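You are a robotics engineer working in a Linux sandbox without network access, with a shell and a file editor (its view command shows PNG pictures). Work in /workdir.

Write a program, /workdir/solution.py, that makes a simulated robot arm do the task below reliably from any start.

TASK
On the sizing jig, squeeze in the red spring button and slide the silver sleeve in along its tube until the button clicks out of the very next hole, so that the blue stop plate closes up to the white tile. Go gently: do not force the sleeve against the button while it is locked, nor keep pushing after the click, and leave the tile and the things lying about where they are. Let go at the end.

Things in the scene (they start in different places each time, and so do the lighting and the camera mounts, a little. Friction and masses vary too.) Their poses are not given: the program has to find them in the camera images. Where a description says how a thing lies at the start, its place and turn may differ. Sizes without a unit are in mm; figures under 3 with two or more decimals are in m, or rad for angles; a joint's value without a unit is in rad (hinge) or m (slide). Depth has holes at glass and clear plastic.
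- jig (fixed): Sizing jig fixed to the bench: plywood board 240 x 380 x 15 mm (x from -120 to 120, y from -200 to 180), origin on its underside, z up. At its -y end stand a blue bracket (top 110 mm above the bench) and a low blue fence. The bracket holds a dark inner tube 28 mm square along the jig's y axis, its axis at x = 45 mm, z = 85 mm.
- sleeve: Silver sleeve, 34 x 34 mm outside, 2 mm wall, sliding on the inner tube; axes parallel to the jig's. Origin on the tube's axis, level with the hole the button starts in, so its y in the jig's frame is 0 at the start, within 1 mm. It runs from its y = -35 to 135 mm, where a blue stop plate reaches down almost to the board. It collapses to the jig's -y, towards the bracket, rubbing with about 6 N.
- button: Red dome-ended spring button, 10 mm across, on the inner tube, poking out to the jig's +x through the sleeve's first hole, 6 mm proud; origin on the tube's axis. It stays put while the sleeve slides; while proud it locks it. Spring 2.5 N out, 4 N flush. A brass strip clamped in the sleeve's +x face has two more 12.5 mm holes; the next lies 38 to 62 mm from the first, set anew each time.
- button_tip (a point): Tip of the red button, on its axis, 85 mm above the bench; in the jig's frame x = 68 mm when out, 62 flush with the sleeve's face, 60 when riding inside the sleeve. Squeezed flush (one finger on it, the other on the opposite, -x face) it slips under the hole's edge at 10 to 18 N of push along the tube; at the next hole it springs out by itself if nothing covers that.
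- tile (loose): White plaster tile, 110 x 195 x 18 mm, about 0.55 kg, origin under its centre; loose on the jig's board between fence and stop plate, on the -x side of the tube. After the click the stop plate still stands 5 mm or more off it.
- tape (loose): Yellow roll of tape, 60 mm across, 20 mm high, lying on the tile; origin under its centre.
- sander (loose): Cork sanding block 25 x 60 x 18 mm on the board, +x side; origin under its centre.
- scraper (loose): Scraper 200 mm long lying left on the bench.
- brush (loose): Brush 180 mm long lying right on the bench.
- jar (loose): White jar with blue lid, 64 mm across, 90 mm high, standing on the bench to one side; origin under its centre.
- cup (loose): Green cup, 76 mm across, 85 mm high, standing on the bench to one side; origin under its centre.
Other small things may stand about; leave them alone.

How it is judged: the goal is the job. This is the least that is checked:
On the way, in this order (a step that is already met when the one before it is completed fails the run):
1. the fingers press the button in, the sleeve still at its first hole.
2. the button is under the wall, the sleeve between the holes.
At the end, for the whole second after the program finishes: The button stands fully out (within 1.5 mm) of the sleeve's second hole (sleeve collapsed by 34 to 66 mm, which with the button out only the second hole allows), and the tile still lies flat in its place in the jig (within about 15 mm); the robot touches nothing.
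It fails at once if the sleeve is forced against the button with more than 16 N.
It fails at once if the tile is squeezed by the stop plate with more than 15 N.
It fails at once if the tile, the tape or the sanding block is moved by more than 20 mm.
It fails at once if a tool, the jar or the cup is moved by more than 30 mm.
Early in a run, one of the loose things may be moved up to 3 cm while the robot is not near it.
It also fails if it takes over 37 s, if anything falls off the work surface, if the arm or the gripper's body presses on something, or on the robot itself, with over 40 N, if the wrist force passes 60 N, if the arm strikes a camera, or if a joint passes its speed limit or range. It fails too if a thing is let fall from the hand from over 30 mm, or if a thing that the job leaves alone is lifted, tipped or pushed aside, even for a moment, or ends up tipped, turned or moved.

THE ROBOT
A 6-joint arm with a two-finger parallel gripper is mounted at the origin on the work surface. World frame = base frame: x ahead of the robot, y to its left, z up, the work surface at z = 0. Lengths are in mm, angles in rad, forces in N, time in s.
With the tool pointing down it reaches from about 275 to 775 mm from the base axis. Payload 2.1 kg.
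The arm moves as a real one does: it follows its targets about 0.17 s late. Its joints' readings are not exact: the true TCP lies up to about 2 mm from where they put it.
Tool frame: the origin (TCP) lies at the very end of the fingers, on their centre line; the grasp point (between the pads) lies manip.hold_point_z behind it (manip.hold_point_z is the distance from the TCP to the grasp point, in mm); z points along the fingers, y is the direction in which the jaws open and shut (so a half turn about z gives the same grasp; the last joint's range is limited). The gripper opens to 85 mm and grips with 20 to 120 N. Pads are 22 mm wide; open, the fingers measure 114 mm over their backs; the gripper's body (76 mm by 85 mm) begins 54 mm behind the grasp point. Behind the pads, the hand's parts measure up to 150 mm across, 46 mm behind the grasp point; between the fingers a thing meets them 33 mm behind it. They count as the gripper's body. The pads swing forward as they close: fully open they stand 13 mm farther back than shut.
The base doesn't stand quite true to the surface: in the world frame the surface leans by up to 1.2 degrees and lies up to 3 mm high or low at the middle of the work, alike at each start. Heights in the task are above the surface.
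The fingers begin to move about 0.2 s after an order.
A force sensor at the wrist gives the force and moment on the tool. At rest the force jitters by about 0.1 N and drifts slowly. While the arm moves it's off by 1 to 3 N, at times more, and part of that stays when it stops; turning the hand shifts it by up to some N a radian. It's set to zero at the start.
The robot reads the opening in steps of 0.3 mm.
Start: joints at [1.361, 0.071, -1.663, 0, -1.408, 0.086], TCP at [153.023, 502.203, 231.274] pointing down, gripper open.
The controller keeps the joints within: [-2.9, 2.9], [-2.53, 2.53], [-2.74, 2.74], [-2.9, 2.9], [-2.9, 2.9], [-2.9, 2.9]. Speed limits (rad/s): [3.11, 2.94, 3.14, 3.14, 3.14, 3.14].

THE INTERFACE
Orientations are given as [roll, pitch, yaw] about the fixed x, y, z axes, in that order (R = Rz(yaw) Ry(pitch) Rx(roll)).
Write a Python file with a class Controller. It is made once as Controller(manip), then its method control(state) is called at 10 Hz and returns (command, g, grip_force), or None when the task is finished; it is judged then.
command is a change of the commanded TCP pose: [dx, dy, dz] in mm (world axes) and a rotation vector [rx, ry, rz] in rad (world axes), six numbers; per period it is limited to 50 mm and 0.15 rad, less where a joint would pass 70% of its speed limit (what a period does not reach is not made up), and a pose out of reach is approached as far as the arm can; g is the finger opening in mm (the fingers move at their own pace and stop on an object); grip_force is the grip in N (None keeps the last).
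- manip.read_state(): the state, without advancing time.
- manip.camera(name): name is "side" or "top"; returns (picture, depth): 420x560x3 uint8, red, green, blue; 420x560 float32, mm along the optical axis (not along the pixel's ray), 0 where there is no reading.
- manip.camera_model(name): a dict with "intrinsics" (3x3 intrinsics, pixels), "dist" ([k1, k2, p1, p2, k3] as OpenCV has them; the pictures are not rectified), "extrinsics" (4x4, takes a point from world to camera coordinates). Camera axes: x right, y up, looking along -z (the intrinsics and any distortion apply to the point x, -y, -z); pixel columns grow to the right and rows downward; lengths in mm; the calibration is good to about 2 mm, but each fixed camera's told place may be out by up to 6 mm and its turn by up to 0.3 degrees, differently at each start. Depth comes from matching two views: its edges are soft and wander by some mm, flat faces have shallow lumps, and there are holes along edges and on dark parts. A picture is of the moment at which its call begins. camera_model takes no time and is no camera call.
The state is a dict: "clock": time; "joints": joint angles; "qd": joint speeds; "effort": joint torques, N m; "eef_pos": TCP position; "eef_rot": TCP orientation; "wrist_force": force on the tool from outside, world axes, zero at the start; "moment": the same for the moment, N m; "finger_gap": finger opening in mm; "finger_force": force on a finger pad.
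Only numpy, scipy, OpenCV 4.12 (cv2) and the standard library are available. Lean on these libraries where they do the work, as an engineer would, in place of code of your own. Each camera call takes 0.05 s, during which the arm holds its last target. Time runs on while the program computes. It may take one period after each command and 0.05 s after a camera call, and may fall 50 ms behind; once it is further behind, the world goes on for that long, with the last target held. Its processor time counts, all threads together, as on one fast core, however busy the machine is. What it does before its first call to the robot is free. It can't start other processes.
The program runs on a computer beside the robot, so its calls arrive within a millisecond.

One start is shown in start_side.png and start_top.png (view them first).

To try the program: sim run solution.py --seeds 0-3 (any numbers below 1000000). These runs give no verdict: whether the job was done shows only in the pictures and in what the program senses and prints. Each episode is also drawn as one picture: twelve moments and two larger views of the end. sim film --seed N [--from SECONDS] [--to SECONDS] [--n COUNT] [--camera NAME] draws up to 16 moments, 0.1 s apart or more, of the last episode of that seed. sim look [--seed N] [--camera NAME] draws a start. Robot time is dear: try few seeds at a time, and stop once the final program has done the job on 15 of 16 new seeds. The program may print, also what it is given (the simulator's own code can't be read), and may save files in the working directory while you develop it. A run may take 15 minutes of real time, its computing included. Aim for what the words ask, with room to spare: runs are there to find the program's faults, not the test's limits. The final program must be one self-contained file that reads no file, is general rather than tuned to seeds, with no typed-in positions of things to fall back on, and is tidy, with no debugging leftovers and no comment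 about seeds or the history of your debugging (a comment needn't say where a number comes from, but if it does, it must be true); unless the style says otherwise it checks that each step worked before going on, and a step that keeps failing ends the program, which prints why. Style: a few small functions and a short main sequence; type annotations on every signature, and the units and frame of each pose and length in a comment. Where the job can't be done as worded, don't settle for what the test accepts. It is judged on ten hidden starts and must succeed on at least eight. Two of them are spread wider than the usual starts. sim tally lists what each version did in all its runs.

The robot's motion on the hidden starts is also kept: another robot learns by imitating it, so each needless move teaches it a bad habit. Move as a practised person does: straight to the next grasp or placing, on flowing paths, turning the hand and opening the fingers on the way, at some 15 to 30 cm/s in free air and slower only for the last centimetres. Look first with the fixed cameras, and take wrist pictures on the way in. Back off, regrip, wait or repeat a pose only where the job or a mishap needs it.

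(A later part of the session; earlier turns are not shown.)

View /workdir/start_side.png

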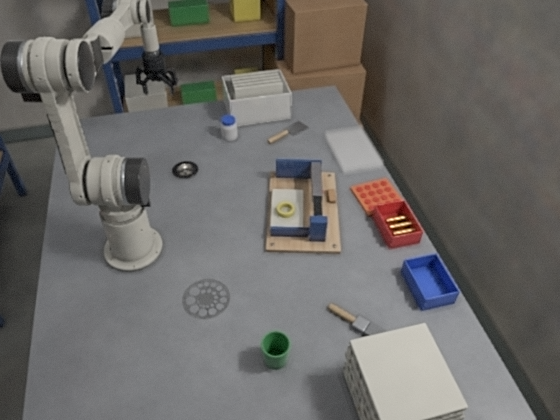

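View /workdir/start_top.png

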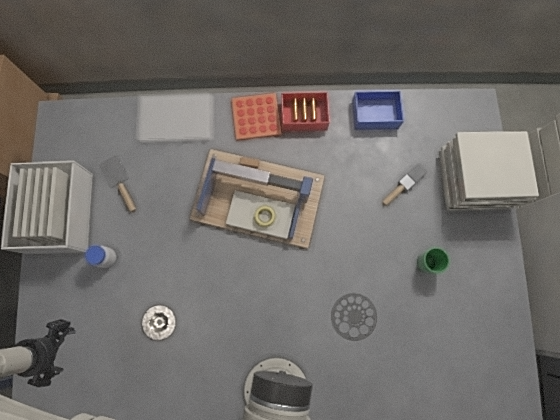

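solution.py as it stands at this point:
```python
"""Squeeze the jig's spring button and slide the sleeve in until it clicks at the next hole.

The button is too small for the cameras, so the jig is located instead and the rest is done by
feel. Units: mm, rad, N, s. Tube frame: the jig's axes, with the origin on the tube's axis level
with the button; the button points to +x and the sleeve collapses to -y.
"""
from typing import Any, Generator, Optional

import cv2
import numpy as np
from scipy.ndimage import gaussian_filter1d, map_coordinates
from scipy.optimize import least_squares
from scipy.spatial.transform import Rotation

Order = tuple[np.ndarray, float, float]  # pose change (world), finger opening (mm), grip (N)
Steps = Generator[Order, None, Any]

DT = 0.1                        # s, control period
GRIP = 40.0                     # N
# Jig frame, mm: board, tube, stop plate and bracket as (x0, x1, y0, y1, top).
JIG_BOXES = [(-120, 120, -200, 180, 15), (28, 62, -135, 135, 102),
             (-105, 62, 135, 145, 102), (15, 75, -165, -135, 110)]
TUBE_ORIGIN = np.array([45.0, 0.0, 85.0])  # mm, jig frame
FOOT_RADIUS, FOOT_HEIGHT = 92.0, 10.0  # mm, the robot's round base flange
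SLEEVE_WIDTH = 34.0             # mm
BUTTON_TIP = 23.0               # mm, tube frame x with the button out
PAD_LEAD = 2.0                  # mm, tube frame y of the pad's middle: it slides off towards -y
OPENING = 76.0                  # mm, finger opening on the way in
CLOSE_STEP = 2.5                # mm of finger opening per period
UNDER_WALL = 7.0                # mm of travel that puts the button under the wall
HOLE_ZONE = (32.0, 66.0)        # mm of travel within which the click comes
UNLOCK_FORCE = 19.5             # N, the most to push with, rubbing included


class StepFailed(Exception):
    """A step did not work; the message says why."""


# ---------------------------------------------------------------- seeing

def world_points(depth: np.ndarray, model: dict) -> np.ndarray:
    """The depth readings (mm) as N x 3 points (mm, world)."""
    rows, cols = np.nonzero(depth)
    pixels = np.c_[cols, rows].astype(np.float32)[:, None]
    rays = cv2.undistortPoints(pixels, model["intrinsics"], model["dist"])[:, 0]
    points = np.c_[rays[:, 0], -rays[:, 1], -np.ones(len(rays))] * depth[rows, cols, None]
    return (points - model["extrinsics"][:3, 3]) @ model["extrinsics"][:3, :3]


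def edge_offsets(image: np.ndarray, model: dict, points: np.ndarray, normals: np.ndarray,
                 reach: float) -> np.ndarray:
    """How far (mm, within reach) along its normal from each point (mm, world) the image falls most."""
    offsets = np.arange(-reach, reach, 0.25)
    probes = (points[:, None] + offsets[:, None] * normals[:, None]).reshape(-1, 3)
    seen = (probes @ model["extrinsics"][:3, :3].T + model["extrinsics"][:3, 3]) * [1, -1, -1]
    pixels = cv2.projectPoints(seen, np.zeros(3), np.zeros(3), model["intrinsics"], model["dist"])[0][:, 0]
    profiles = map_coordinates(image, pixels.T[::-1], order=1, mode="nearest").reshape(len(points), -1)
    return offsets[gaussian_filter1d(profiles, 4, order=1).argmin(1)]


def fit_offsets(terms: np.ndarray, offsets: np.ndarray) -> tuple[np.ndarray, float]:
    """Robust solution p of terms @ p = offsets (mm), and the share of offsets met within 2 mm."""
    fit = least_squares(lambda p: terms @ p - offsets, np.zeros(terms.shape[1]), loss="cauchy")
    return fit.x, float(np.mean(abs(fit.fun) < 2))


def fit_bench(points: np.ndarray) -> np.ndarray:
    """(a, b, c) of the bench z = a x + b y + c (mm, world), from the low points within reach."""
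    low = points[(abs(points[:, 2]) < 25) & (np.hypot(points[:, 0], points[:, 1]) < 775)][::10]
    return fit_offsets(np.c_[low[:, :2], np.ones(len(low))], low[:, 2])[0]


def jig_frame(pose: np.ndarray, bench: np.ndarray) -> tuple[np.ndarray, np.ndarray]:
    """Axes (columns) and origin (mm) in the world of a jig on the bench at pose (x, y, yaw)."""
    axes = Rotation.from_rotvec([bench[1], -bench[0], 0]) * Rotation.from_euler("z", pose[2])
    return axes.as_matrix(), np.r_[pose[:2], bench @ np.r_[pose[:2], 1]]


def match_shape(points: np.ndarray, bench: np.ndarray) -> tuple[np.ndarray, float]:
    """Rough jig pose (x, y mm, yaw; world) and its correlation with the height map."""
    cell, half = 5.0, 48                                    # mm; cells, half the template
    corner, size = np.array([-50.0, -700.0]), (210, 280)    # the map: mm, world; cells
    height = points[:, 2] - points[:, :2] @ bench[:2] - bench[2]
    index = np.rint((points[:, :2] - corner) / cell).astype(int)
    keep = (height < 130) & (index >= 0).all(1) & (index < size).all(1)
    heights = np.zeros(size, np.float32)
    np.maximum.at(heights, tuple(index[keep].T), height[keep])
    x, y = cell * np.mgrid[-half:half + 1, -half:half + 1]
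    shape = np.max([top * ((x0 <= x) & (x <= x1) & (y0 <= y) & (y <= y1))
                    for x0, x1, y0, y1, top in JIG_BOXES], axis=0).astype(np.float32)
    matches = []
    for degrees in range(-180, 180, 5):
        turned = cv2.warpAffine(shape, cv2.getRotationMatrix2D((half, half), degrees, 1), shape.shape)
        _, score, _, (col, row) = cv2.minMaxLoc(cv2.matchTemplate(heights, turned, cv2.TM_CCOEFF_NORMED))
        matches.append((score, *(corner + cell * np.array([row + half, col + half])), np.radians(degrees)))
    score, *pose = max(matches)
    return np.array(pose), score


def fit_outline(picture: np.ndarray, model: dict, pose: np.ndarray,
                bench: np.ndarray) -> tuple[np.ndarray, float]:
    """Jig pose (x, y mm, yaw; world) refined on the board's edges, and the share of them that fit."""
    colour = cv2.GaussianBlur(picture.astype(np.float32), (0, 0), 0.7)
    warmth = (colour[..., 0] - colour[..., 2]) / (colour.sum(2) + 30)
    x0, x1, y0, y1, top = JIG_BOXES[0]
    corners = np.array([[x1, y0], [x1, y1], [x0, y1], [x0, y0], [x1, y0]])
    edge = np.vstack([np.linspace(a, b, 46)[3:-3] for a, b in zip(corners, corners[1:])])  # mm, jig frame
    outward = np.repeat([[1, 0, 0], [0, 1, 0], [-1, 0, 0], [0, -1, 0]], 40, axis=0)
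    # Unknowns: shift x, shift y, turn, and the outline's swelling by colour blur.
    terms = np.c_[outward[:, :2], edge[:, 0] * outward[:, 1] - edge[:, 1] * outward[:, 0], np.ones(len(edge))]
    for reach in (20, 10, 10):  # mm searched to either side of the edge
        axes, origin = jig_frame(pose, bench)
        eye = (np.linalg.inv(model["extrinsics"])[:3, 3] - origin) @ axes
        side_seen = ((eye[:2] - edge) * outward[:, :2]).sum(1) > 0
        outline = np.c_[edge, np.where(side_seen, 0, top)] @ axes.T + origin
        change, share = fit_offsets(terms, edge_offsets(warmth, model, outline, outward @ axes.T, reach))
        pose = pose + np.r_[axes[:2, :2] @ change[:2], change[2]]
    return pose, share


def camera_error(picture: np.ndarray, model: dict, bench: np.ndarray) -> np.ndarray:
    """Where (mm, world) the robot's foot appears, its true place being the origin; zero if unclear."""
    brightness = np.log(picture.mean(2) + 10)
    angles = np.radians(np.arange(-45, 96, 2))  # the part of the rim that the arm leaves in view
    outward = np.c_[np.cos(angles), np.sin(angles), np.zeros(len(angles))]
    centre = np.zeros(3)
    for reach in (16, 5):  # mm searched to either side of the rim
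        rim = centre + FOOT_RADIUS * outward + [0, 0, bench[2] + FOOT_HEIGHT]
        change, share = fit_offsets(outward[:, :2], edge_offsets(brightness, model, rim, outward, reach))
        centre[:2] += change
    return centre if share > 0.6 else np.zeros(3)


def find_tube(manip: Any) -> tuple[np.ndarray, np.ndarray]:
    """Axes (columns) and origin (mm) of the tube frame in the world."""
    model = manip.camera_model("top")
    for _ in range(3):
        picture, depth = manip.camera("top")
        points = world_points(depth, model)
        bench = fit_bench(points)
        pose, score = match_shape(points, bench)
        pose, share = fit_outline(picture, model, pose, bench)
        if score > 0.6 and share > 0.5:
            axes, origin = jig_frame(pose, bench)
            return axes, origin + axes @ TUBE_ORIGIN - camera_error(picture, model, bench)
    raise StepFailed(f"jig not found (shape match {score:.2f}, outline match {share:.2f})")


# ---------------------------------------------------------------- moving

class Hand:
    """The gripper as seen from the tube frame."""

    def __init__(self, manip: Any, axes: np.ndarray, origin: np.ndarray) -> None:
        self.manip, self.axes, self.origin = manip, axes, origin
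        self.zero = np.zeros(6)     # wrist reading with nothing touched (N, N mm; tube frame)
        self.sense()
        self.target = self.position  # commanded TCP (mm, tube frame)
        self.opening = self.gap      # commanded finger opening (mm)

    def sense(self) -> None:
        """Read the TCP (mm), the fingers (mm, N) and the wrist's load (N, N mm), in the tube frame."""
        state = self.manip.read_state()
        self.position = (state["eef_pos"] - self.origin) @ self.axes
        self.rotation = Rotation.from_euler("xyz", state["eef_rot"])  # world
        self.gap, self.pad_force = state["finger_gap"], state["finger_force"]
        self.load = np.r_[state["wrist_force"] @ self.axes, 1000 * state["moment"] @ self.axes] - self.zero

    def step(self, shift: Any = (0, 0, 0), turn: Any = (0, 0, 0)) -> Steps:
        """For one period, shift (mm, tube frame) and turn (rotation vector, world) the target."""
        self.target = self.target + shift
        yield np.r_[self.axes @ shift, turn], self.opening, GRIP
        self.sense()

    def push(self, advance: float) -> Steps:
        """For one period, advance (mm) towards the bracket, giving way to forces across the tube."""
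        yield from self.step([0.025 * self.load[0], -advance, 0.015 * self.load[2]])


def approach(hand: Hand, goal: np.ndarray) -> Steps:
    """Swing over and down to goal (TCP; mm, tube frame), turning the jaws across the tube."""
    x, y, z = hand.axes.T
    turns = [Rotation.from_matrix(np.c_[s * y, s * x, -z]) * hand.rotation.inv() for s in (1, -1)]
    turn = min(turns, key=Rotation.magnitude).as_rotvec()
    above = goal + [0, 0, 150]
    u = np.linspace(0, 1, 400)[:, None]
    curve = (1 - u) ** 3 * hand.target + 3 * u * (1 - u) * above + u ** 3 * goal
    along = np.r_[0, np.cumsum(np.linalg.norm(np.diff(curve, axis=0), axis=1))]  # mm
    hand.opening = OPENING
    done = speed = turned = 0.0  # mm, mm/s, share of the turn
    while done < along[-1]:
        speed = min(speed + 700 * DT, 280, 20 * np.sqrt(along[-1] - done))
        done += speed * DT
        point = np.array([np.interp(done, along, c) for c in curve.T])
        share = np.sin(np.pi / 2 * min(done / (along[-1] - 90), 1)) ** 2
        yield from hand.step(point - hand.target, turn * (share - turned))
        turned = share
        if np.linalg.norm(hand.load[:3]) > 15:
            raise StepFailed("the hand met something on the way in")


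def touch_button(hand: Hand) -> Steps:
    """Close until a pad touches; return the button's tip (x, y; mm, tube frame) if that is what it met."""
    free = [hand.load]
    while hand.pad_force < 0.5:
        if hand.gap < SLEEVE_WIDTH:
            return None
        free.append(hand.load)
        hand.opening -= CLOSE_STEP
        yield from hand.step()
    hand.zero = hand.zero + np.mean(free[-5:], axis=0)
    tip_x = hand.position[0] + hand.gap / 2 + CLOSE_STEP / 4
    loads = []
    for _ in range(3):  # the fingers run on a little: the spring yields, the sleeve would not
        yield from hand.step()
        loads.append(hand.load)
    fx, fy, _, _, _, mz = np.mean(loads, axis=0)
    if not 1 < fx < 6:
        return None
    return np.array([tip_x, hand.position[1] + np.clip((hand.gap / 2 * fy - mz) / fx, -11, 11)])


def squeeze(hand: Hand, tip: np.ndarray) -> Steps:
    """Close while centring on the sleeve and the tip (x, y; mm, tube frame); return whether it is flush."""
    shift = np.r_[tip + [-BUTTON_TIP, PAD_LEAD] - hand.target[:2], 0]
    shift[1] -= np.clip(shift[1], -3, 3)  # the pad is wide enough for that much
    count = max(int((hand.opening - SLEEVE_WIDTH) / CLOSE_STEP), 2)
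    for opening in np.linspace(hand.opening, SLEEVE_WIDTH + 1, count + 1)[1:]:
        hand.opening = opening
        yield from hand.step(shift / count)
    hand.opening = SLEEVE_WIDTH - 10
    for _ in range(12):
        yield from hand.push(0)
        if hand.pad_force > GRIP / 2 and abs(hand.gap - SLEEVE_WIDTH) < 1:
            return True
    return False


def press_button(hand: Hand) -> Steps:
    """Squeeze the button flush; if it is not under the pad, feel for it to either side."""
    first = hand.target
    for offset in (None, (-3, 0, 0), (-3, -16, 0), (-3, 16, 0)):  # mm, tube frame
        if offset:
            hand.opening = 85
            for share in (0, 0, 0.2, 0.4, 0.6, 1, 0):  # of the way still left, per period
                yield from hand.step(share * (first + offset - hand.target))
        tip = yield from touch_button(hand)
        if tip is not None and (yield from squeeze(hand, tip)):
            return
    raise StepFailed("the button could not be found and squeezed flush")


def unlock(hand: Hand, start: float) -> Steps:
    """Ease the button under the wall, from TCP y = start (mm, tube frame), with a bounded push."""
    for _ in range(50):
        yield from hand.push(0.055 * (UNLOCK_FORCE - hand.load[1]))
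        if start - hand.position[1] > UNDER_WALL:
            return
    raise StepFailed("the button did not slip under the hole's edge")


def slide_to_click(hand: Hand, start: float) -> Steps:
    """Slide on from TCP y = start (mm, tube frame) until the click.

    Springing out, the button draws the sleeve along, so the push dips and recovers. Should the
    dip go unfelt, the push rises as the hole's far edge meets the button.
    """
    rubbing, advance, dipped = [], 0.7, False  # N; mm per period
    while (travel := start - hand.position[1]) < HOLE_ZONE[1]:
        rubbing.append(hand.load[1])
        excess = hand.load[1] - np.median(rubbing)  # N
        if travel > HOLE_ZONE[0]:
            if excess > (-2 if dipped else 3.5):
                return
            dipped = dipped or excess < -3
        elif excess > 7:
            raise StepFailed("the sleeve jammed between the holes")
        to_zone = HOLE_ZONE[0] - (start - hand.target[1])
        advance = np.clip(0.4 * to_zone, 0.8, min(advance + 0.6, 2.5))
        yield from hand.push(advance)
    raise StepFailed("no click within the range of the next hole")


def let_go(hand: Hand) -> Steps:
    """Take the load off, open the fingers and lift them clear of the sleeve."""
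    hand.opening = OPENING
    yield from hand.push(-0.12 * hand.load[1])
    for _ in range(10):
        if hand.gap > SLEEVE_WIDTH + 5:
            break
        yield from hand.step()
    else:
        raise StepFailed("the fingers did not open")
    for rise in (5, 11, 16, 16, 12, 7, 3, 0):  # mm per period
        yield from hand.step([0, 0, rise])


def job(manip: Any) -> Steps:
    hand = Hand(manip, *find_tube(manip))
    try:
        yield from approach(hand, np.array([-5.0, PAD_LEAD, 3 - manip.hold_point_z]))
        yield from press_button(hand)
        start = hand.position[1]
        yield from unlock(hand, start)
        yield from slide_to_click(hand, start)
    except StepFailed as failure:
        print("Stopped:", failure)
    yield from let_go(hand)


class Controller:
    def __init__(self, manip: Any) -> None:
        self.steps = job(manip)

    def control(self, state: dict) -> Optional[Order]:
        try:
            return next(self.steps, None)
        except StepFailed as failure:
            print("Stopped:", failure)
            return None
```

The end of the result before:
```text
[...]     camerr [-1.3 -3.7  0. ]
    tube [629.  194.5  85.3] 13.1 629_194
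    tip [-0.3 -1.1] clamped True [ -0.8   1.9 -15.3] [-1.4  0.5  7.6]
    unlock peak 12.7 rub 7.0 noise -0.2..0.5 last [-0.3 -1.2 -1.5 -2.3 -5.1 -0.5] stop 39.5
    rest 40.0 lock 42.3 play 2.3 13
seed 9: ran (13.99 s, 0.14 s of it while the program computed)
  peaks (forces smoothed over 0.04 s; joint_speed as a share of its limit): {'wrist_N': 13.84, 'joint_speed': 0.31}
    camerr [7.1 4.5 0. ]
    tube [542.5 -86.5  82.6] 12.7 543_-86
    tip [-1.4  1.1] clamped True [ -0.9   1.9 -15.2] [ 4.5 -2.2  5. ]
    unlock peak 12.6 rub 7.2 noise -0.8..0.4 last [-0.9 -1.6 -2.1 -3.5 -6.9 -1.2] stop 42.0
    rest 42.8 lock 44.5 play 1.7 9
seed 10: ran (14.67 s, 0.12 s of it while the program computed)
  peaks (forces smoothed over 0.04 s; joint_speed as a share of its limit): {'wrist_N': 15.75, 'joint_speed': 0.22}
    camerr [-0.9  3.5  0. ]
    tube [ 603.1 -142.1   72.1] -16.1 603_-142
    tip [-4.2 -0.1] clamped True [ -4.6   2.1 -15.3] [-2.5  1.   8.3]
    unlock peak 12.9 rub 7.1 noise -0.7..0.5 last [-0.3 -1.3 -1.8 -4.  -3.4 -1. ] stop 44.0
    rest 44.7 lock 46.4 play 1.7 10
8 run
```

```bash
cd /workdir; cat > edit2.py <<'E'
s=open('solution.py').read()
def rep(a,b):
    global s
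    assert a in s,a
    s=s.replace(a,b)
rep("            return axes, origin + axes @ TUBE","            origin[2] = np.clip(origin[2], -4, 4)  # the bench is nearer to z = 0 than depth can tell\n            return axes, origin + axes @ TUBE")
rep("OPENING = 76.0","OPENING = 72.0")
rep("hand.push(-0.12 * hand.load[1])","hand.push(-0.2 * max(hand.load[1] - RUBBING, 0))")
rep("UNLOCK_FORCE = ","RUBBING = 6.0                   # N, the sleeve's nominal friction\nUNLOCK_FORCE = ")
rep("(-3, 0, 0), (-3, -16, 0), (-3, 16, 0)","(-5, 0, 0), (-3, -16, 0), (-3, 16, 0)")
rep("shift: Any = (0, 0, 0), turn: Any","shift: ArrayLike = (0, 0, 0), turn: ArrayLike")
rep("import numpy as np\n","import numpy as np\nfrom numpy.typing import ArrayLike\n")
rep('''on the way in")
''','''on the way in")
    if np.linalg.norm(hand.position[:2] - goal[:2]) > 5:
        raise StepFailed("the hand could not reach the sleeve")
''')
rep('''    hand = Hand(manip, *find_tube(manip))
    try:
        yield from approach(hand, np.array([-5.0, PAD_LEAD, 3 - manip.hold_point_z]))
''','''    """The main sequence. Once the hand has set out, it lets go whatever the outcome."""
    hand = Hand(manip, *find_tube(manip))
    # TCP (mm, tube frame), off centre so that the button is the first thing a pad touches.
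    astride = np.array([-5.0, PAD_LEAD, 3 - manip.hold_point_z])
    try:
        yield from approach(hand, astride)
''')
open('solution.py','w').write(s)
E
python3 edit2.py; sed -i 's/hand.push(-0.12\*hand.load\[1\])/hand.push(-0.2*max(hand.load[1]-6,0))/' dbg.txt
mk(){ (cat solution.py dbg.txt; echo "PROBE=$1;INJECT=np.array([$2])") > dev.py; }
n=11; for inj in 0,8,0 0,-18,0 9,0,6 -7,-10,-6; do echo "== inject $inj"; mk 1 $inj; sim run dev.py --seeds $n | grep -v -e drawn -e printed; n=$((n+1)); done
echo "== dip detection off"; mk 0 0,0,0; sed -i 's/excess < -3/excess < -30/' dev.py; sim run dev.py --seeds 15 | grep -v -e drawn -e printed; grep -B3 -A3 -m1 let_go logs/$(ls -t logs | head -1)
```

```text
== inject 0,8,0
seed 11: ran (13.95 s, 0.1 s of it while the program computed)
  peaks (forces smoothed over 0.04 s; joint_speed as a share of its limit): {'wrist_N': 14.48, 'joint_speed': 0.19}
    camerr [-6.3 -1.5  0. ]
    tube [545.9  92.6  86.7] -21.4 546_93
    tip [ 0.5 -8.8] clamped True [  1.3  -3.  -15.3] [2.9 5.3 3.5]
    unlock peak 14.1 rub 7.0 noise -0.7..0.4 last [ 0.  -1.1 -2.1 -3.8 -5.3 -1.3] stop 46.8
    rest 47.9 lock 49.5 play 1.6 9
1 run
== inject 0,-18,0
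seed 12: ran (21.37 s, 0.22 s of it while the program computed)
  peaks (forces smoothed over 0.04 s; joint_speed as a share of its limit): {'wrist_N': 21.23, 'joint_speed': 0.22}
    camerr [-0.   5.4  0. ]
    tube [524.6  -1.5  83.8] -14.8 525_-1
    tip [ 0.1 18.2] clamped True [  0.3  18.  -15.3] [3.9 1.1 5.5]
    unlock peak 12.4 rub 7.5 noise -0.9..0.4 last [-1.1 -1.5 -2.6 -3.5 -3.6 -1.5] stop 40.3
    rest 41.4 lock 42.7 play 1.3 8
1 run
== inject 9,0,6
seed 13: ran (17.82 s, 0.17 s of it while the program computed)
  peaks (forces smoothed over 0.04 s; joint_speed as a share of its limit): {'wrist_N': 28.0, 'joint_speed': 0.22}
    camerr [8.6 6.2 0. ]
    tube [586.7 -38.1  89.1] -10.8 587_-38
    tip [-9.4  0.5] clamped True [ -9.4   2.1 -14.5] [-2.9  1.5 10.7]
    unlock peak 13.0 rub 7.0 noise -0.9..0.6 last [-0.5 -1.  -1.1 -2.6 -4.  -1.5] stop 49.7
    rest 50.9 lock 52.6 play 1.7 10
1 run
== inject -7,-10,-6
seed 14: ran (15.47 s, 0.12 s of it while the program computed)
  peaks (forces smoothed over 0.04 s; joint_speed as a share of its limit): {'wrist_N': 13.5, 'joint_speed': 0.33}
    camerr [-1.4  3.8  0. ]
    tube [543.6  77.3  85.6] 16.7 544_77
    tip [7.  8.4] clamped True [  7.1   7.4 -15.4] [ 2.6 -3.6  4.9]
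    unlock peak 13.3 rub 7.5 noise -0.8..0.6 last [-0.8 -1.2 -2.7 -2.8 -7.1 -1.4] stop 59.7
    rest 61.0 lock 62.1 play 1.1 6
1 run
== dip detection off
seed 15: ran (13.43 s, 0.18 s of it while the program computed)
  peaks (forces smoothed over 0.04 s; joint_speed as a share of its limit): {'wrist_N': 14.89, 'joint_speed': 0.22}
    camerr [0.6 2.6 0. ]
    tube [538.  -59.3  86.4] -20.7 538_-59
    tip [0.4 0.2] clamped True [  0.7   2.1 -15.3] [3.2 2.  5.5]
    unlock peak 12.7 rub 7.1 noise -1.6..0.7 last [-1.8 -0.4 -0.4 -0.8  1.2  5. ] stop 48.3
1 run
slide_to 10.8 cmd [  1.2 -47.  -14.7] p [  0.4 -45.3 -15.2] F [-1.1  6.2 -4.1] Mz -505 gap 33.5 ff 42.0
slide_to 10.9 cmd [  1.1 -47.8 -14.8] p [  0.4 -46.  -15.2] F [-1.5  8.2 -3.4] Mz -495 gap 33.5 ff 42.1
slide_to 11.0 cmd [  1.1 -48.6 -14.8] p [  0.4 -46.2 -15.2] F [-1.8 12.  -3.3] Mz -477 gap 33.5 ff 42.0
let_go   11.1 cmd [  1.1 -47.4 -14.9] p [  0.4 -46.2 -15.2] F [-1.3 14.1 -3.1] Mz -490 gap 33.5 ff 42.0
let_go   11.2 cmd [  1.1 -47.4 -14.9] p [  0.4 -46.2 -15.2] F [-1.3 13.9 -2.6] Mz -485 gap 33.5 ff 42.0
let_go   11.3 cmd [  1.1 -47.4 -14.9] p [  0.7 -47.7 -15. ] F [-0.1 -0.1  0.1] Mz 4 gap 46.6 ff 0.0
let_go   11.4 cmd [  1.1 -47.4  -9.9] p [  0.7 -47.8 -14.8] F [ 0.7 -0.1 -0.3] Mz -7 gap 61.3 ff 0.0
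```

```bash
cd /workdir; python3 - <<'E'
s=open('solution.py').read()
s=s.replace('''            if excess > (-2 if dipped else 3.5):
                return
''','''            if excess > (-2 if dipped else 3.5):
                print(f"{'Clicked' if dipped else 'Locked'} after {travel:.1f} mm.")
                return
''')
s=s.replace('''    u = np.linspace(0, 1, 400)[:, None]
''','''    u = np.linspace(0, 1, 400)[:, None]  # a cubic Bezier curve, both inner points above the goal
''').replace("    above = goal + [0, 0, 150]\n","    above = goal + [0, 0, 150]  # mm, tube frame\n")
s=s.replace('''    first = hand.target
''','''    first = hand.target  # mm, tube frame
''').replace("    tip_x = hand.position[0] + hand.gap / 2 + CLOSE_STEP / 4\n","    tip_x = hand.position[0] + hand.gap / 2 + CLOSE_STEP / 4  # touched half a step ago, on average\n")
s=s.replace('''    return np.array([tip_x, hand.position[1] + np.clip((hand.gap / 2 * fy - mz) / fx, -11, 11)])
''','''    on_pad = np.clip((hand.gap / 2 * fy - mz) / fx, -11, 11)  # mm from its middle, by the moment
    return np.array([tip_x, hand.position[1] + on_pad])
''').replace("        start = hand.position[1]\n","        start = hand.position[1]  # mm, tube frame\n")
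open('solution.py','w').write(s)
E
cat solution.py; sim run solution.py --seeds 100-115 | grep -v -e printed
```

```text
"""Squeeze the jig's spring button and slide the sleeve in until it clicks at the next hole.

The button is too small for the cameras, so the jig is located instead and the rest is done by
feel. Units: mm, rad, N, s. Tube frame: the jig's axes, with the origin on the tube's axis level
with the button; the button points to +x and the sleeve collapses to -y.
"""
from typing import Any, Generator, Optional

import cv2
import numpy as np
from numpy.typing import ArrayLike
from scipy.ndimage import gaussian_filter1d, map_coordinates
from scipy.optimize import least_squares
from scipy.spatial.transform import Rotation

Order = tuple[np.ndarray, float, float]  # pose change (world), finger opening (mm), grip (N)
Steps = Generator[Order, None, Any]

DT = 0.1                        # s, control period
GRIP = 40.0                     # N
# Jig frame, mm: board, tube, stop plate and bracket as (x0, x1, y0, y1, top).
JIG_BOXES = [(-120, 120, -200, 180, 15), (28, 62, -135, 135, 102),
             (-105, 62, 135, 145, 102), (15, 75, -165, -135, 110)]
TUBE_ORIGIN = np.array([45.0, 0.0, 85.0])  # mm, jig frame
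FOOT_RADIUS, FOOT_HEIGHT = 92.0, 10.0  # mm, the robot's round base flange
SLEEVE_WIDTH = 34.0             # mm
BUTTON_TIP = 23.0               # mm, tube frame x with the button out
PAD_LEAD = 2.0                  # mm, tube frame y of the pad's middle: it slides off towards -y
OPENING = 72.0                  # mm, finger opening on the way in
CLOSE_STEP = 2.5                # mm of finger opening per period
UNDER_WALL = 7.0                # mm of travel that puts the button under the wall
HOLE_ZONE = (32.0, 66.0)        # mm of travel within which the click comes
RUBBING = 6.0                   # N, the sleeve's nominal friction
UNLOCK_FORCE = 19.5             # N, the most to push with, rubbing included


class StepFailed(Exception):
    """A step did not work; the message says why."""


# ---------------------------------------------------------------- seeing

def world_points(depth: np.ndarray, model: dict) -> np.ndarray:
    """The depth readings (mm) as N x 3 points (mm, world)."""
    rows, cols = np.nonzero(depth)
    pixels = np.c_[cols, rows].astype(np.float32)[:, None]
    rays = cv2.undistortPoints(pixels, model["intrinsics"], model["dist"])[:, 0]
    points = np.c_[rays[:, 0], -rays[:, 1], -np.ones(len(rays))] * depth[rows, cols, None]
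    return (points - model["extrinsics"][:3, 3]) @ model["extrinsics"][:3, :3]


def edge_offsets(image: np.ndarray, model: dict, points: np.ndarray, normals: np.ndarray,
                 reach: float) -> np.ndarray:
    """How far (mm, within reach) along its normal from each point (mm, world) the image falls most."""
    offsets = np.arange(-reach, reach, 0.25)
    probes = (points[:, None] + offsets[:, None] * normals[:, None]).reshape(-1, 3)
    seen = (probes @ model["extrinsics"][:3, :3].T + model["extrinsics"][:3, 3]) * [1, -1, -1]
    pixels = cv2.projectPoints(seen, np.zeros(3), np.zeros(3), model["intrinsics"], model["dist"])[0][:, 0]
    profiles = map_coordinates(image, pixels.T[::-1], order=1, mode="nearest").reshape(len(points), -1)
    return offsets[gaussian_filter1d(profiles, 4, order=1).argmin(1)]


def fit_offsets(terms: np.ndarray, offsets: np.ndarray) -> tuple[np.ndarray, float]:
    """Robust solution p of terms @ p = offsets (mm), and the share of offsets met within 2 mm."""
    fit = least_squares(lambda p: terms @ p - offsets, np.zeros(terms.shape[1]), loss="cauchy")
    return fit.x, float(np.mean(abs(fit.fun) < 2))


def fit_bench(points: np.ndarray) -> np.ndarray:
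    """(a, b, c) of the bench z = a x + b y + c (mm, world), from the low points within reach."""
    low = points[(abs(points[:, 2]) < 25) & (np.hypot(points[:, 0], points[:, 1]) < 775)][::10]
    return fit_offsets(np.c_[low[:, :2], np.ones(len(low))], low[:, 2])[0]


def jig_frame(pose: np.ndarray, bench: np.ndarray) -> tuple[np.ndarray, np.ndarray]:
    """Axes (columns) and origin (mm) in the world of a jig on the bench at pose (x, y, yaw)."""
    axes = Rotation.from_rotvec([bench[1], -bench[0], 0]) * Rotation.from_euler("z", pose[2])
    return axes.as_matrix(), np.r_[pose[:2], bench @ np.r_[pose[:2], 1]]


def match_shape(points: np.ndarray, bench: np.ndarray) -> tuple[np.ndarray, float]:
    """Rough jig pose (x, y mm, yaw; world) and its correlation with the height map."""
    cell, half = 5.0, 48                                    # mm; cells, half the template
    corner, size = np.array([-50.0, -700.0]), (210, 280)    # the map: mm, world; cells
    height = points[:, 2] - points[:, :2] @ bench[:2] - bench[2]
    index = np.rint((points[:, :2] - corner) / cell).astype(int)
    keep = (height < 130) & (index >= 0).all(1) & (index < size).all(1)
    heights = np.zeros(size, np.float32)
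    np.maximum.at(heights, tuple(index[keep].T), height[keep])
    x, y = cell * np.mgrid[-half:half + 1, -half:half + 1]
    shape = np.max([top * ((x0 <= x) & (x <= x1) & (y0 <= y) & (y <= y1))
                    for x0, x1, y0, y1, top in JIG_BOXES], axis=0).astype(np.float32)
    matches = []
    for degrees in range(-180, 180, 5):
        turned = cv2.warpAffine(shape, cv2.getRotationMatrix2D((half, half), degrees, 1), shape.shape)
        _, score, _, (col, row) = cv2.minMaxLoc(cv2.matchTemplate(heights, turned, cv2.TM_CCOEFF_NORMED))
        matches.append((score, *(corner + cell * np.array([row + half, col + half])), np.radians(degrees)))
    score, *pose = max(matches)
    return np.array(pose), score


def fit_outline(picture: np.ndarray, model: dict, pose: np.ndarray,
                bench: np.ndarray) -> tuple[np.ndarray, float]:
    """Jig pose (x, y mm, yaw; world) refined on the board's edges, and the share of them that fit."""
    colour = cv2.GaussianBlur(picture.astype(np.float32), (0, 0), 0.7)
    warmth = (colour[..., 0] - colour[..., 2]) / (colour.sum(2) + 30)
    x0, x1, y0, y1, top = JIG_BOXES[0]
    corners = np.array([[x1, y0], [x1, y1], [x0, y1], [x0, y0], [x1, y0]])
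    edge = np.vstack([np.linspace(a, b, 46)[3:-3] for a, b in zip(corners, corners[1:])])  # mm, jig frame
    outward = np.repeat([[1, 0, 0], [0, 1, 0], [-1, 0, 0], [0, -1, 0]], 40, axis=0)
    # Unknowns: shift x, shift y, turn, and the outline's swelling by colour blur.
    terms = np.c_[outward[:, :2], edge[:, 0] * outward[:, 1] - edge[:, 1] * outward[:, 0], np.ones(len(edge))]
    for reach in (20, 10, 10):  # mm searched to either side of the edge
        axes, origin = jig_frame(pose, bench)
        eye = (np.linalg.inv(model["extrinsics"])[:3, 3] - origin) @ axes
        side_seen = ((eye[:2] - edge) * outward[:, :2]).sum(1) > 0
        outline = np.c_[edge, np.where(side_seen, 0, top)] @ axes.T + origin
        change, share = fit_offsets(terms, edge_offsets(warmth, model, outline, outward @ axes.T, reach))
        pose = pose + np.r_[axes[:2, :2] @ change[:2], change[2]]
    return pose, share


def camera_error(picture: np.ndarray, model: dict, bench: np.ndarray) -> np.ndarray:
    """Where (mm, world) the robot's foot appears, its true place being the origin; zero if unclear."""
    brightness = np.log(picture.mean(2) + 10)
    angles = np.radians(np.arange(-45, 96, 2))  # the part of the rim that the arm leaves in view
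    outward = np.c_[np.cos(angles), np.sin(angles), np.zeros(len(angles))]
    centre = np.zeros(3)
    for reach in (16, 5):  # mm searched to either side of the rim
        rim = centre + FOOT_RADIUS * outward + [0, 0, bench[2] + FOOT_HEIGHT]
        change, share = fit_offsets(outward[:, :2], edge_offsets(brightness, model, rim, outward, reach))
        centre[:2] += change
    return centre if share > 0.6 else np.zeros(3)


def find_tube(manip: Any) -> tuple[np.ndarray, np.ndarray]:
    """Axes (columns) and origin (mm) of the tube frame in the world."""
    model = manip.camera_model("top")
    for _ in range(3):
        picture, depth = manip.camera("top")
        points = world_points(depth, model)
        bench = fit_bench(points)
        pose, score = match_shape(points, bench)
        pose, share = fit_outline(picture, model, pose, bench)
        if score > 0.6 and share > 0.5:
            axes, origin = jig_frame(pose, bench)
            origin[2] = np.clip(origin[2], -4, 4)  # the bench is nearer to z = 0 than depth can tell
            return axes, origin + axes @ TUBE_ORIGIN - camera_error(picture, model, bench)
    raise StepFailed(f"jig not found (shape match {score:.2f}, outline match {share:.2f})")


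# ---------------------------------------------------------------- moving

class Hand:
    """The gripper as seen from the tube frame."""

    def __init__(self, manip: Any, axes: np.ndarray, origin: np.ndarray) -> None:
        self.manip, self.axes, self.origin = manip, axes, origin
        self.zero = np.zeros(6)     # wrist reading with nothing touched (N, N mm; tube frame)
        self.sense()
        self.target = self.position  # commanded TCP (mm, tube frame)
        self.opening = self.gap      # commanded finger opening (mm)

    def sense(self) -> None:
        """Read the TCP (mm), the fingers (mm, N) and the wrist's load (N, N mm), in the tube frame."""
        state = self.manip.read_state()
        self.position = (state["eef_pos"] - self.origin) @ self.axes
        self.rotation = Rotation.from_euler("xyz", state["eef_rot"])  # world
        self.gap, self.pad_force = state["finger_gap"], state["finger_force"]
        self.load = np.r_[state["wrist_force"] @ self.axes, 1000 * state["moment"] @ self.axes] - self.zero

    def step(self, shift: ArrayLike = (0, 0, 0), turn: ArrayLike = (0, 0, 0)) -> Steps:
        """For one period, shift (mm, tube frame) and turn (rotation vector, world) the target."""
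        self.target = self.target + shift
        yield np.r_[self.axes @ shift, turn], self.opening, GRIP
        self.sense()

    def push(self, advance: float) -> Steps:
        """For one period, advance (mm) towards the bracket, giving way to forces across the tube."""
        yield from self.step([0.025 * self.load[0], -advance, 0.015 * self.load[2]])


def approach(hand: Hand, goal: np.ndarray) -> Steps:
    """Swing over and down to goal (TCP; mm, tube frame), turning the jaws across the tube."""
    x, y, z = hand.axes.T
    turns = [Rotation.from_matrix(np.c_[s * y, s * x, -z]) * hand.rotation.inv() for s in (1, -1)]
    turn = min(turns, key=Rotation.magnitude).as_rotvec()
    above = goal + [0, 0, 150]  # mm, tube frame
    u = np.linspace(0, 1, 400)[:, None]  # a cubic Bezier curve, both inner points above the goal
    curve = (1 - u) ** 3 * hand.target + 3 * u * (1 - u) * above + u ** 3 * goal
    along = np.r_[0, np.cumsum(np.linalg.norm(np.diff(curve, axis=0), axis=1))]  # mm
    hand.opening = OPENING
    done = speed = turned = 0.0  # mm, mm/s, share of the turn
    while done < along[-1]:
        speed = min(speed + 700 * DT, 280, 20 * np.sqrt(along[-1] - done))
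        done += speed * DT
        point = np.array([np.interp(done, along, c) for c in curve.T])
        share = np.sin(np.pi / 2 * min(done / (along[-1] - 90), 1)) ** 2
        yield from hand.step(point - hand.target, turn * (share - turned))
        turned = share
        if np.linalg.norm(hand.load[:3]) > 15:
            raise StepFailed("the hand met something on the way in")
    if np.linalg.norm(hand.position[:2] - goal[:2]) > 5:
        raise StepFailed("the hand could not reach the sleeve")


def touch_button(hand: Hand) -> Steps:
    """Close until a pad touches; return the button's tip (x, y; mm, tube frame) if that is what it met."""
    free = [hand.load]
    while hand.pad_force < 0.5:
        if hand.gap < SLEEVE_WIDTH:
            return None
        free.append(hand.load)
        hand.opening -= CLOSE_STEP
        yield from hand.step()
    hand.zero = hand.zero + np.mean(free[-5:], axis=0)
    tip_x = hand.position[0] + hand.gap / 2 + CLOSE_STEP / 4  # touched half a step ago, on average
    loads = []
    for _ in range(3):  # the fingers run on a little: the spring yields, the sleeve would not
        yield from hand.step()
        loads.append(hand.load)
    fx, fy, _, _, _, mz = np.mean(loads, axis=0)
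    if not 1 < fx < 6:
        return None
    on_pad = np.clip((hand.gap / 2 * fy - mz) / fx, -11, 11)  # mm from its middle, by the moment
    return np.array([tip_x, hand.position[1] + on_pad])


def squeeze(hand: Hand, tip: np.ndarray) -> Steps:
    """Close while centring on the sleeve and the tip (x, y; mm, tube frame); return whether it is flush."""
    shift = np.r_[tip + [-BUTTON_TIP, PAD_LEAD] - hand.target[:2], 0]
    shift[1] -= np.clip(shift[1], -3, 3)  # the pad is wide enough for that much
    count = max(int((hand.opening - SLEEVE_WIDTH) / CLOSE_STEP), 2)
    for opening in np.linspace(hand.opening, SLEEVE_WIDTH + 1, count + 1)[1:]:
        hand.opening = opening
        yield from hand.step(shift / count)
    hand.opening = SLEEVE_WIDTH - 10
    for _ in range(12):
        yield from hand.push(0)
        if hand.pad_force > GRIP / 2 and abs(hand.gap - SLEEVE_WIDTH) < 1:
            return True
    return False


def press_button(hand: Hand) -> Steps:
    """Squeeze the button flush; if it is not under the pad, feel for it to either side."""
    first = hand.target  # mm, tube frame
    for offset in (None, (-5, 0, 0), (-3, -16, 0), (-3, 16, 0)):  # mm, tube frame
        if offset:
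            hand.opening = 85
            for share in (0, 0, 0.2, 0.4, 0.6, 1, 0):  # of the way still left, per period
                yield from hand.step(share * (first + offset - hand.target))
        tip = yield from touch_button(hand)
        if tip is not None and (yield from squeeze(hand, tip)):
            return
    raise StepFailed("the button could not be found and squeezed flush")


def unlock(hand: Hand, start: float) -> Steps:
    """Ease the button under the wall, from TCP y = start (mm, tube frame), with a bounded push."""
    for _ in range(50):
        yield from hand.push(0.055 * (UNLOCK_FORCE - hand.load[1]))
        if start - hand.position[1] > UNDER_WALL:
            return
    raise StepFailed("the button did not slip under the hole's edge")


def slide_to_click(hand: Hand, start: float) -> Steps:
    """Slide on from TCP y = start (mm, tube frame) until the click.

    Springing out, the button draws the sleeve along, so the push dips and recovers. Should the
    dip go unfelt, the push rises as the hole's far edge meets the button.
    """
    rubbing, advance, dipped = [], 0.7, False  # N; mm per period
    while (travel := start - hand.position[1]) < HOLE_ZONE[1]:
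        rubbing.append(hand.load[1])
        excess = hand.load[1] - np.median(rubbing)  # N
        if travel > HOLE_ZONE[0]:
            if excess > (-2 if dipped else 3.5):
                print(f"{'Clicked' if dipped else 'Locked'} after {travel:.1f} mm.")
                return
            dipped = dipped or excess < -3
        elif excess > 7:
            raise StepFailed("the sleeve jammed between the holes")
        to_zone = HOLE_ZONE[0] - (start - hand.target[1])
        advance = np.clip(0.4 * to_zone, 0.8, min(advance + 0.6, 2.5))
        yield from hand.push(advance)
    raise StepFailed("no click within the range of the next hole")


def let_go(hand: Hand) -> Steps:
    """Take the load off, open the fingers and lift them clear of the sleeve."""
    hand.opening = OPENING
    yield from hand.push(-0.2 * max(hand.load[1] - RUBBING, 0))
    for _ in range(10):
        if hand.gap > SLEEVE_WIDTH + 5:
            break
        yield from hand.step()
    else:
        raise StepFailed("the fingers did not open")
    for rise in (5, 11, 16, 16, 12, 7, 3, 0):  # mm per period
        yield from hand.step([0, 0, rise])


def job(manip: Any) -> Steps:
    """The main sequence. Once the hand has set out, it lets go whatever the outcome."""
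    hand = Hand(manip, *find_tube(manip))
    # TCP (mm, tube frame), off centre so that the button is the first thing a pad touches.
    astride = np.array([-5.0, PAD_LEAD, 3 - manip.hold_point_z])
    try:
        yield from approach(hand, astride)
        yield from press_button(hand)
        start = hand.position[1]  # mm, tube frame
        yield from unlock(hand, start)
        yield from slide_to_click(hand, start)
    except StepFailed as failure:
        print("Stopped:", failure)
    yield from let_go(hand)


class Controller:
    def __init__(self, manip: Any) -> None:
        self.steps = job(manip)

    def control(self, state: dict) -> Optional[Order]:
        try:
            return next(self.steps, None)
        except StepFailed as failure:
            print("Stopped:", failure)
            return None
seed 100: ran (11.26 s, 0.21 s of it while the program computed)
  peaks (forces smoothed over 0.04 s; joint_speed as a share of its limit): {'wrist_N': 13.53, 'joint_speed': 0.19}
    Clicked after 36.3 mm.
seed 101: ran (13.72 s, 0.37 s of it while the program computed)
  peaks (forces smoothed over 0.04 s; joint_speed as a share of its limit): {'wrist_N': 13.76, 'joint_speed': 0.27}
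    Clicked after 46.0 mm.
seed 102: ran (11.84 s, 0.09 s of it while the program computed)
  peaks (forces smoothed over 0.04 s; joint_speed as a share of its limit): {'wrist_N': 12.7, 'joint_speed': 0.22}
    Clicked after 37.8 mm.
seed 103: ran (14.17 s, 0.23 s of it while the program computed)
  peaks (forces smoothed over 0.04 s; joint_speed as a share of its limit): {'wrist_N': 13.39, 'joint_speed': 0.31}
    Clicked after 52.5 mm.
seed 104: ran (14.02 s, 0.17 s of it while the program computed)
  peaks (forces smoothed over 0.04 s; joint_speed as a share of its limit): {'wrist_N': 14.09, 'joint_speed': 0.22}
    Clicked after 53.9 mm.
seed 105: ran (13.78 s, 0.13 s of it while the program computed)
  peaks (forces smoothed over 0.04 s; joint_speed as a share of its limit): {'wrist_N': 13.99, 'joint_speed': 0.24}
    Clicked after 52.2 mm.
seed 106: ran (14.47 s, 0.12 s of it while the program computed)
  peaks (forces smoothed over 0.04 s; joint_speed as a share of its limit): {'wrist_N': 14.06, 'joint_speed': 0.25}
    Clicked after 60.2 mm.
seed 107: ran (13.37 s, 0.32 s of it while the program computed)
  peaks (forces smoothed over 0.04 s; joint_speed as a share of its limit): {'wrist_N': 12.49, 'joint_speed': 0.29}
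    Clicked after 45.6 mm.
seed 108: ran (12.17 s, 0.12 s of it while the program computed)
  peaks (forces smoothed over 0.04 s; joint_speed as a share of its limit): {'wrist_N': 12.89, 'joint_speed': 0.23}
    Clicked after 42.6 mm.
seed 109: ran (12.33 s, 0.08 s of it while the program computed)
  peaks (forces smoothed over 0.04 s; joint_speed as a share of its limit): {'wrist_N': 13.6, 'joint_speed': 0.22}
    Clicked after 42.1 mm.
seed 110: ran (12.98 s, 0.33 s of it while the program computed)
  peaks (forces smoothed over 0.04 s; joint_speed as a share of its limit): {'wrist_N': 13.67, 'joint_speed': 0.24}
    Clicked after 45.0 mm.
seed 111: ran (12.04 s, 0.09 s of it while the program computed)
  peaks (forces smoothed over 0.04 s; joint_speed as a share of its limit): {'wrist_N': 12.58, 'joint_speed': 0.3}
    Clicked after 39.1 mm.
seed 112: ran (14.07 s, 0.22 s of it while the program computed)
  peaks (forces smoothed over 0.04 s; joint_speed as a share of its limit): {'wrist_N': 12.74, 'joint_speed': 0.2}
    Clicked after 54.7 mm.
seed 113: ran (12.82 s, 0.17 s of it while the program computed)
  peaks (forces smoothed over 0.04 s; joint_speed as a share of its limit): {'wrist_N': 13.33, 'joint_speed': 0.25}
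    Clicked after 44.9 mm.
seed 114: ran (12.27 s, 0.12 s of it while the program computed)
  peaks (forces smoothed over 0.04 s; joint_speed as a share of its limit): {'wrist_N': 14.29, 'joint_speed': 0.32}
    Clicked after 38.8 mm.
seed 115: ran (12.95 s, 0.2 s of it while the program computed)
  peaks (forces smoothed over 0.04 s; joint_speed as a share of its limit): {'wrist_N': 13.61, 'joint_speed': 0.31}
    Clicked after 45.3 mm.
seed 100 drawn, picture: /workdir/pics/film_39_100.png
seed 101 drawn, picture: /workdir/pics/film_39_101.png
seed 102 drawn, picture: /workdir/pics/film_39_102.png
seed 103 drawn, picture: /workdir/pics/film_39_103.png
seed 104 drawn, picture: /workdir/pics/film_39_104.png
seed 105 drawn, picture: /workdir/pics/film_39_105.png
seed 106 drawn, picture: /workdir/pics/film_39_106.png
seed 107 drawn, picture: /workdir/pics/film_39_107.png
seed 108 drawn, picture: /workdir/pics/film_39_108.png
seed 109 drawn, picture: /workdir/pics/film_39_109.png
seed 110 drawn, picture: /workdir/pics/film_39_110.png
seed 111 drawn, picture: /workdir/pics/film_39_111.png
seed 112 drawn, picture: /workdir/pics/film_39_112.png
seed 113 drawn, picture: /workdir/pics/film_39_113.png
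seed 114 drawn, picture: /workdir/pics/film_39_114.png
seed 115 drawn, picture: /workdir/pics/film_39_115.png
16 run
```

```bash
cd /workdir; python3 - <<'E'
import cv2,numpy as np
r=[]
for s in range(100,116):
    im=cv2.imread(f'pics/film_39_{s}.png')
    a=cv2.resize(im[55:175,110:230],(240,240),interpolation=cv2.INTER_CUBIC);b=im[785:1025,820:1060].copy()
    cv2.putText(a,str(s),(3,16),0,.6,(0,255,255),2);r.append(np.hstack([a,b]))
cv2.imwrite('a.png',np.vstack([np.hstack(r[i:i+4]) for i in range(0,16,4)]))
E
sim tally; sim film --seed 106 --from 2.5 --to 14.4 --n 12 --camera side
```

View /workdir/a.png

View /workdir/pics/film_39_106.png

```text
version 1, grab.py: 6 runs, on seeds 0-5; peak wrist force 0 N, highest fall 0 mm, largest shift of a thing to be left alone 0 mm
version 2, e1.py: 1 runs, on seeds 0; peak wrist force 32 N, highest fall 0 mm, largest shift of a thing to be left alone 0 mm
version 3, dev.py: 3 runs, on seeds 0-2; peak wrist force 14 N, highest fall 0 mm, largest shift of a thing to be left alone 0 mm
version 4, dev.py: 8 runs, on seeds 3-10; peak wrist force 16 N, highest fall 0 mm, largest shift of a thing to be left alone 0 mm
version 5, dev.py: 1 runs, on seeds 11; peak wrist force 14 N, highest fall 0 mm, largest shift of a thing to be left alone 0 mm
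version 6, dev.py: 1 runs, on seeds 12; peak wrist force 21 N, highest fall 0 mm, largest shift of a thing to be left alone 0 mm
version 7, dev.py: 1 runs, on seeds 13; peak wrist force 28 N, highest fall 0 mm, largest shift of a thing to be left alone 0 mm
version 8, dev.py: 1 runs, on seeds 14; peak wrist force 14 N, highest fall 0 mm, largest shift of a thing to be left alone 0 mm
version 9, dev.py: 1 runs, on seeds 15; peak wrist force 15 N, highest fall 0 mm, largest shift of a thing to be left alone 0 mm
version 10, solution.py as it stands: 16 runs, on seeds 100-115; peak wrist force 14 N, highest fall 0 mm, largest shift of a thing to be left alone 0 mm
picture: /workdir/pics/part_0_106.png
```

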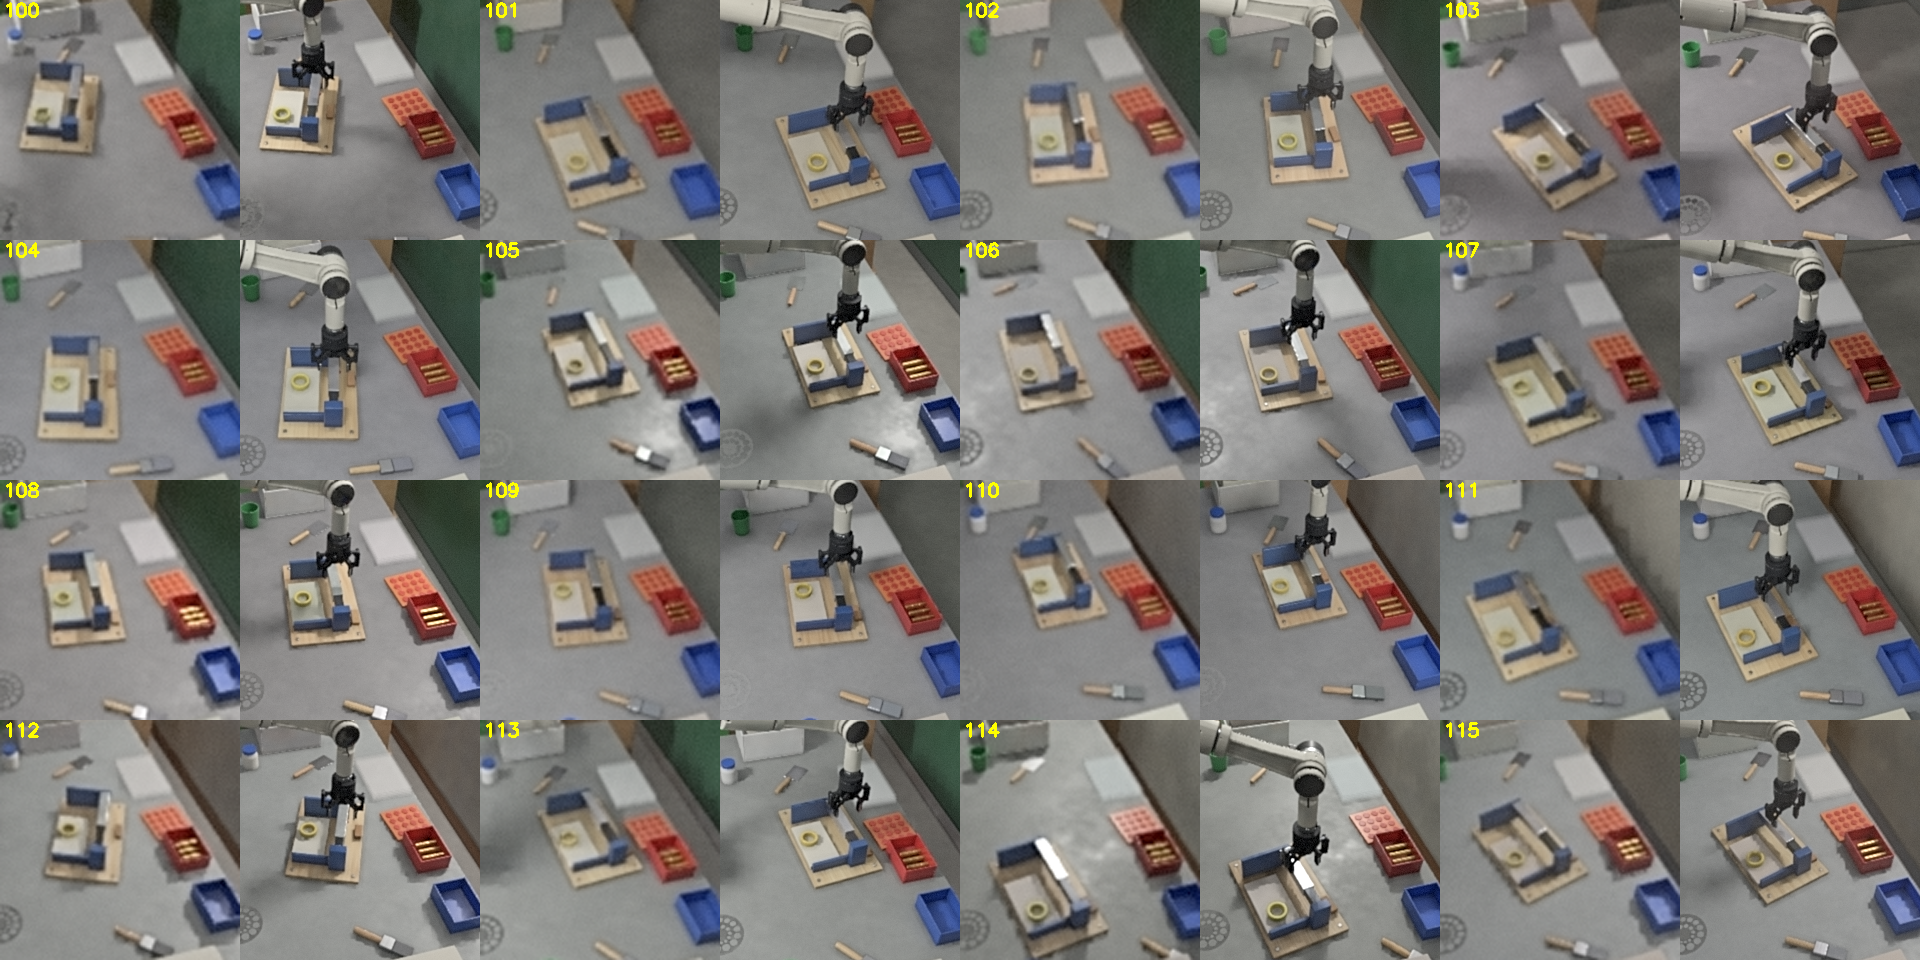

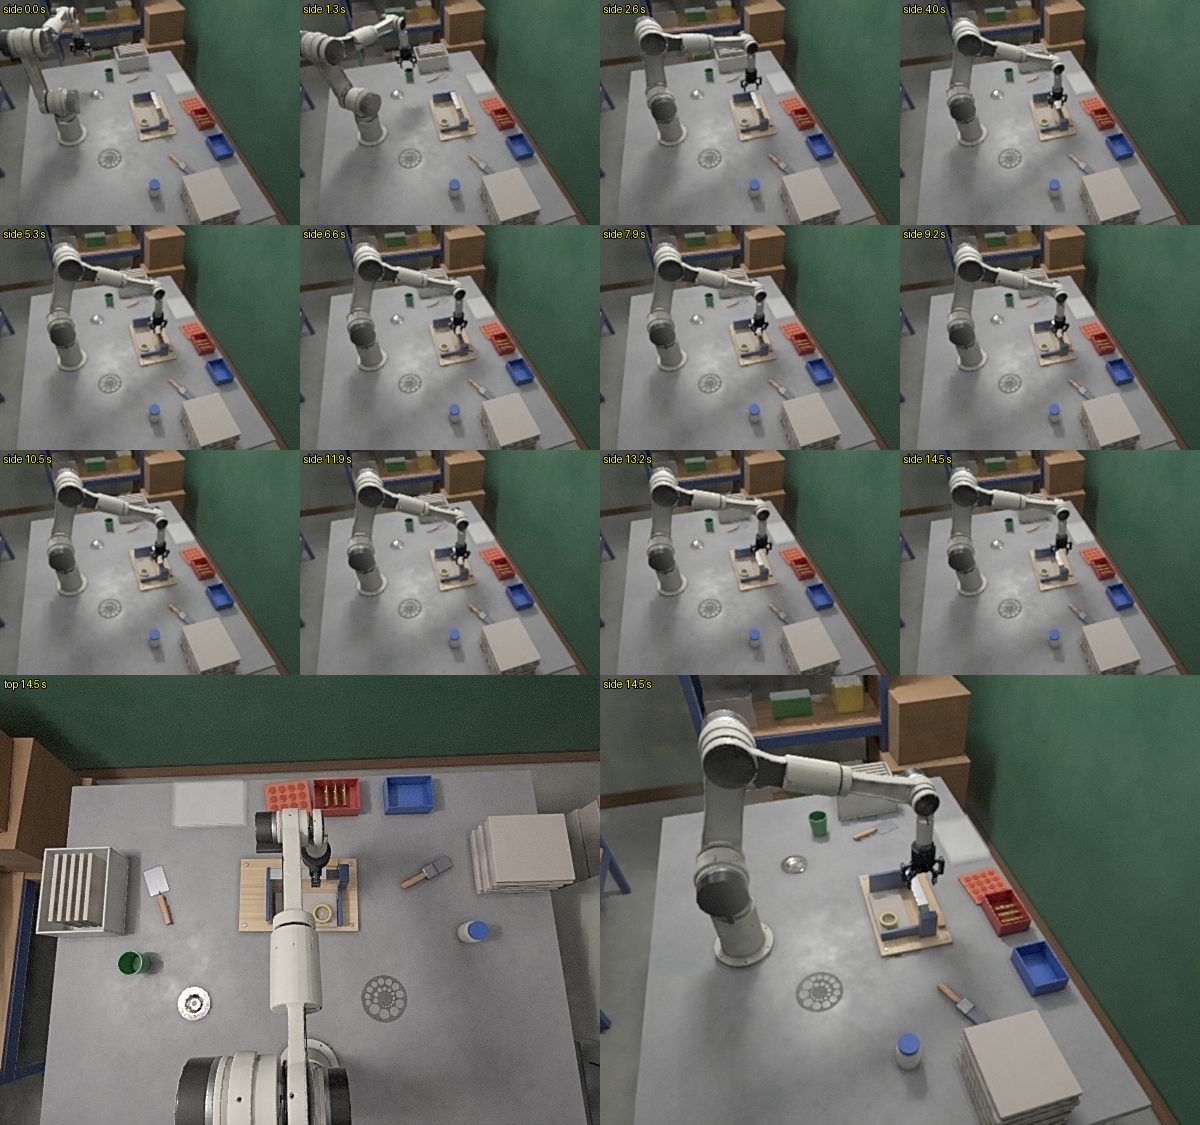

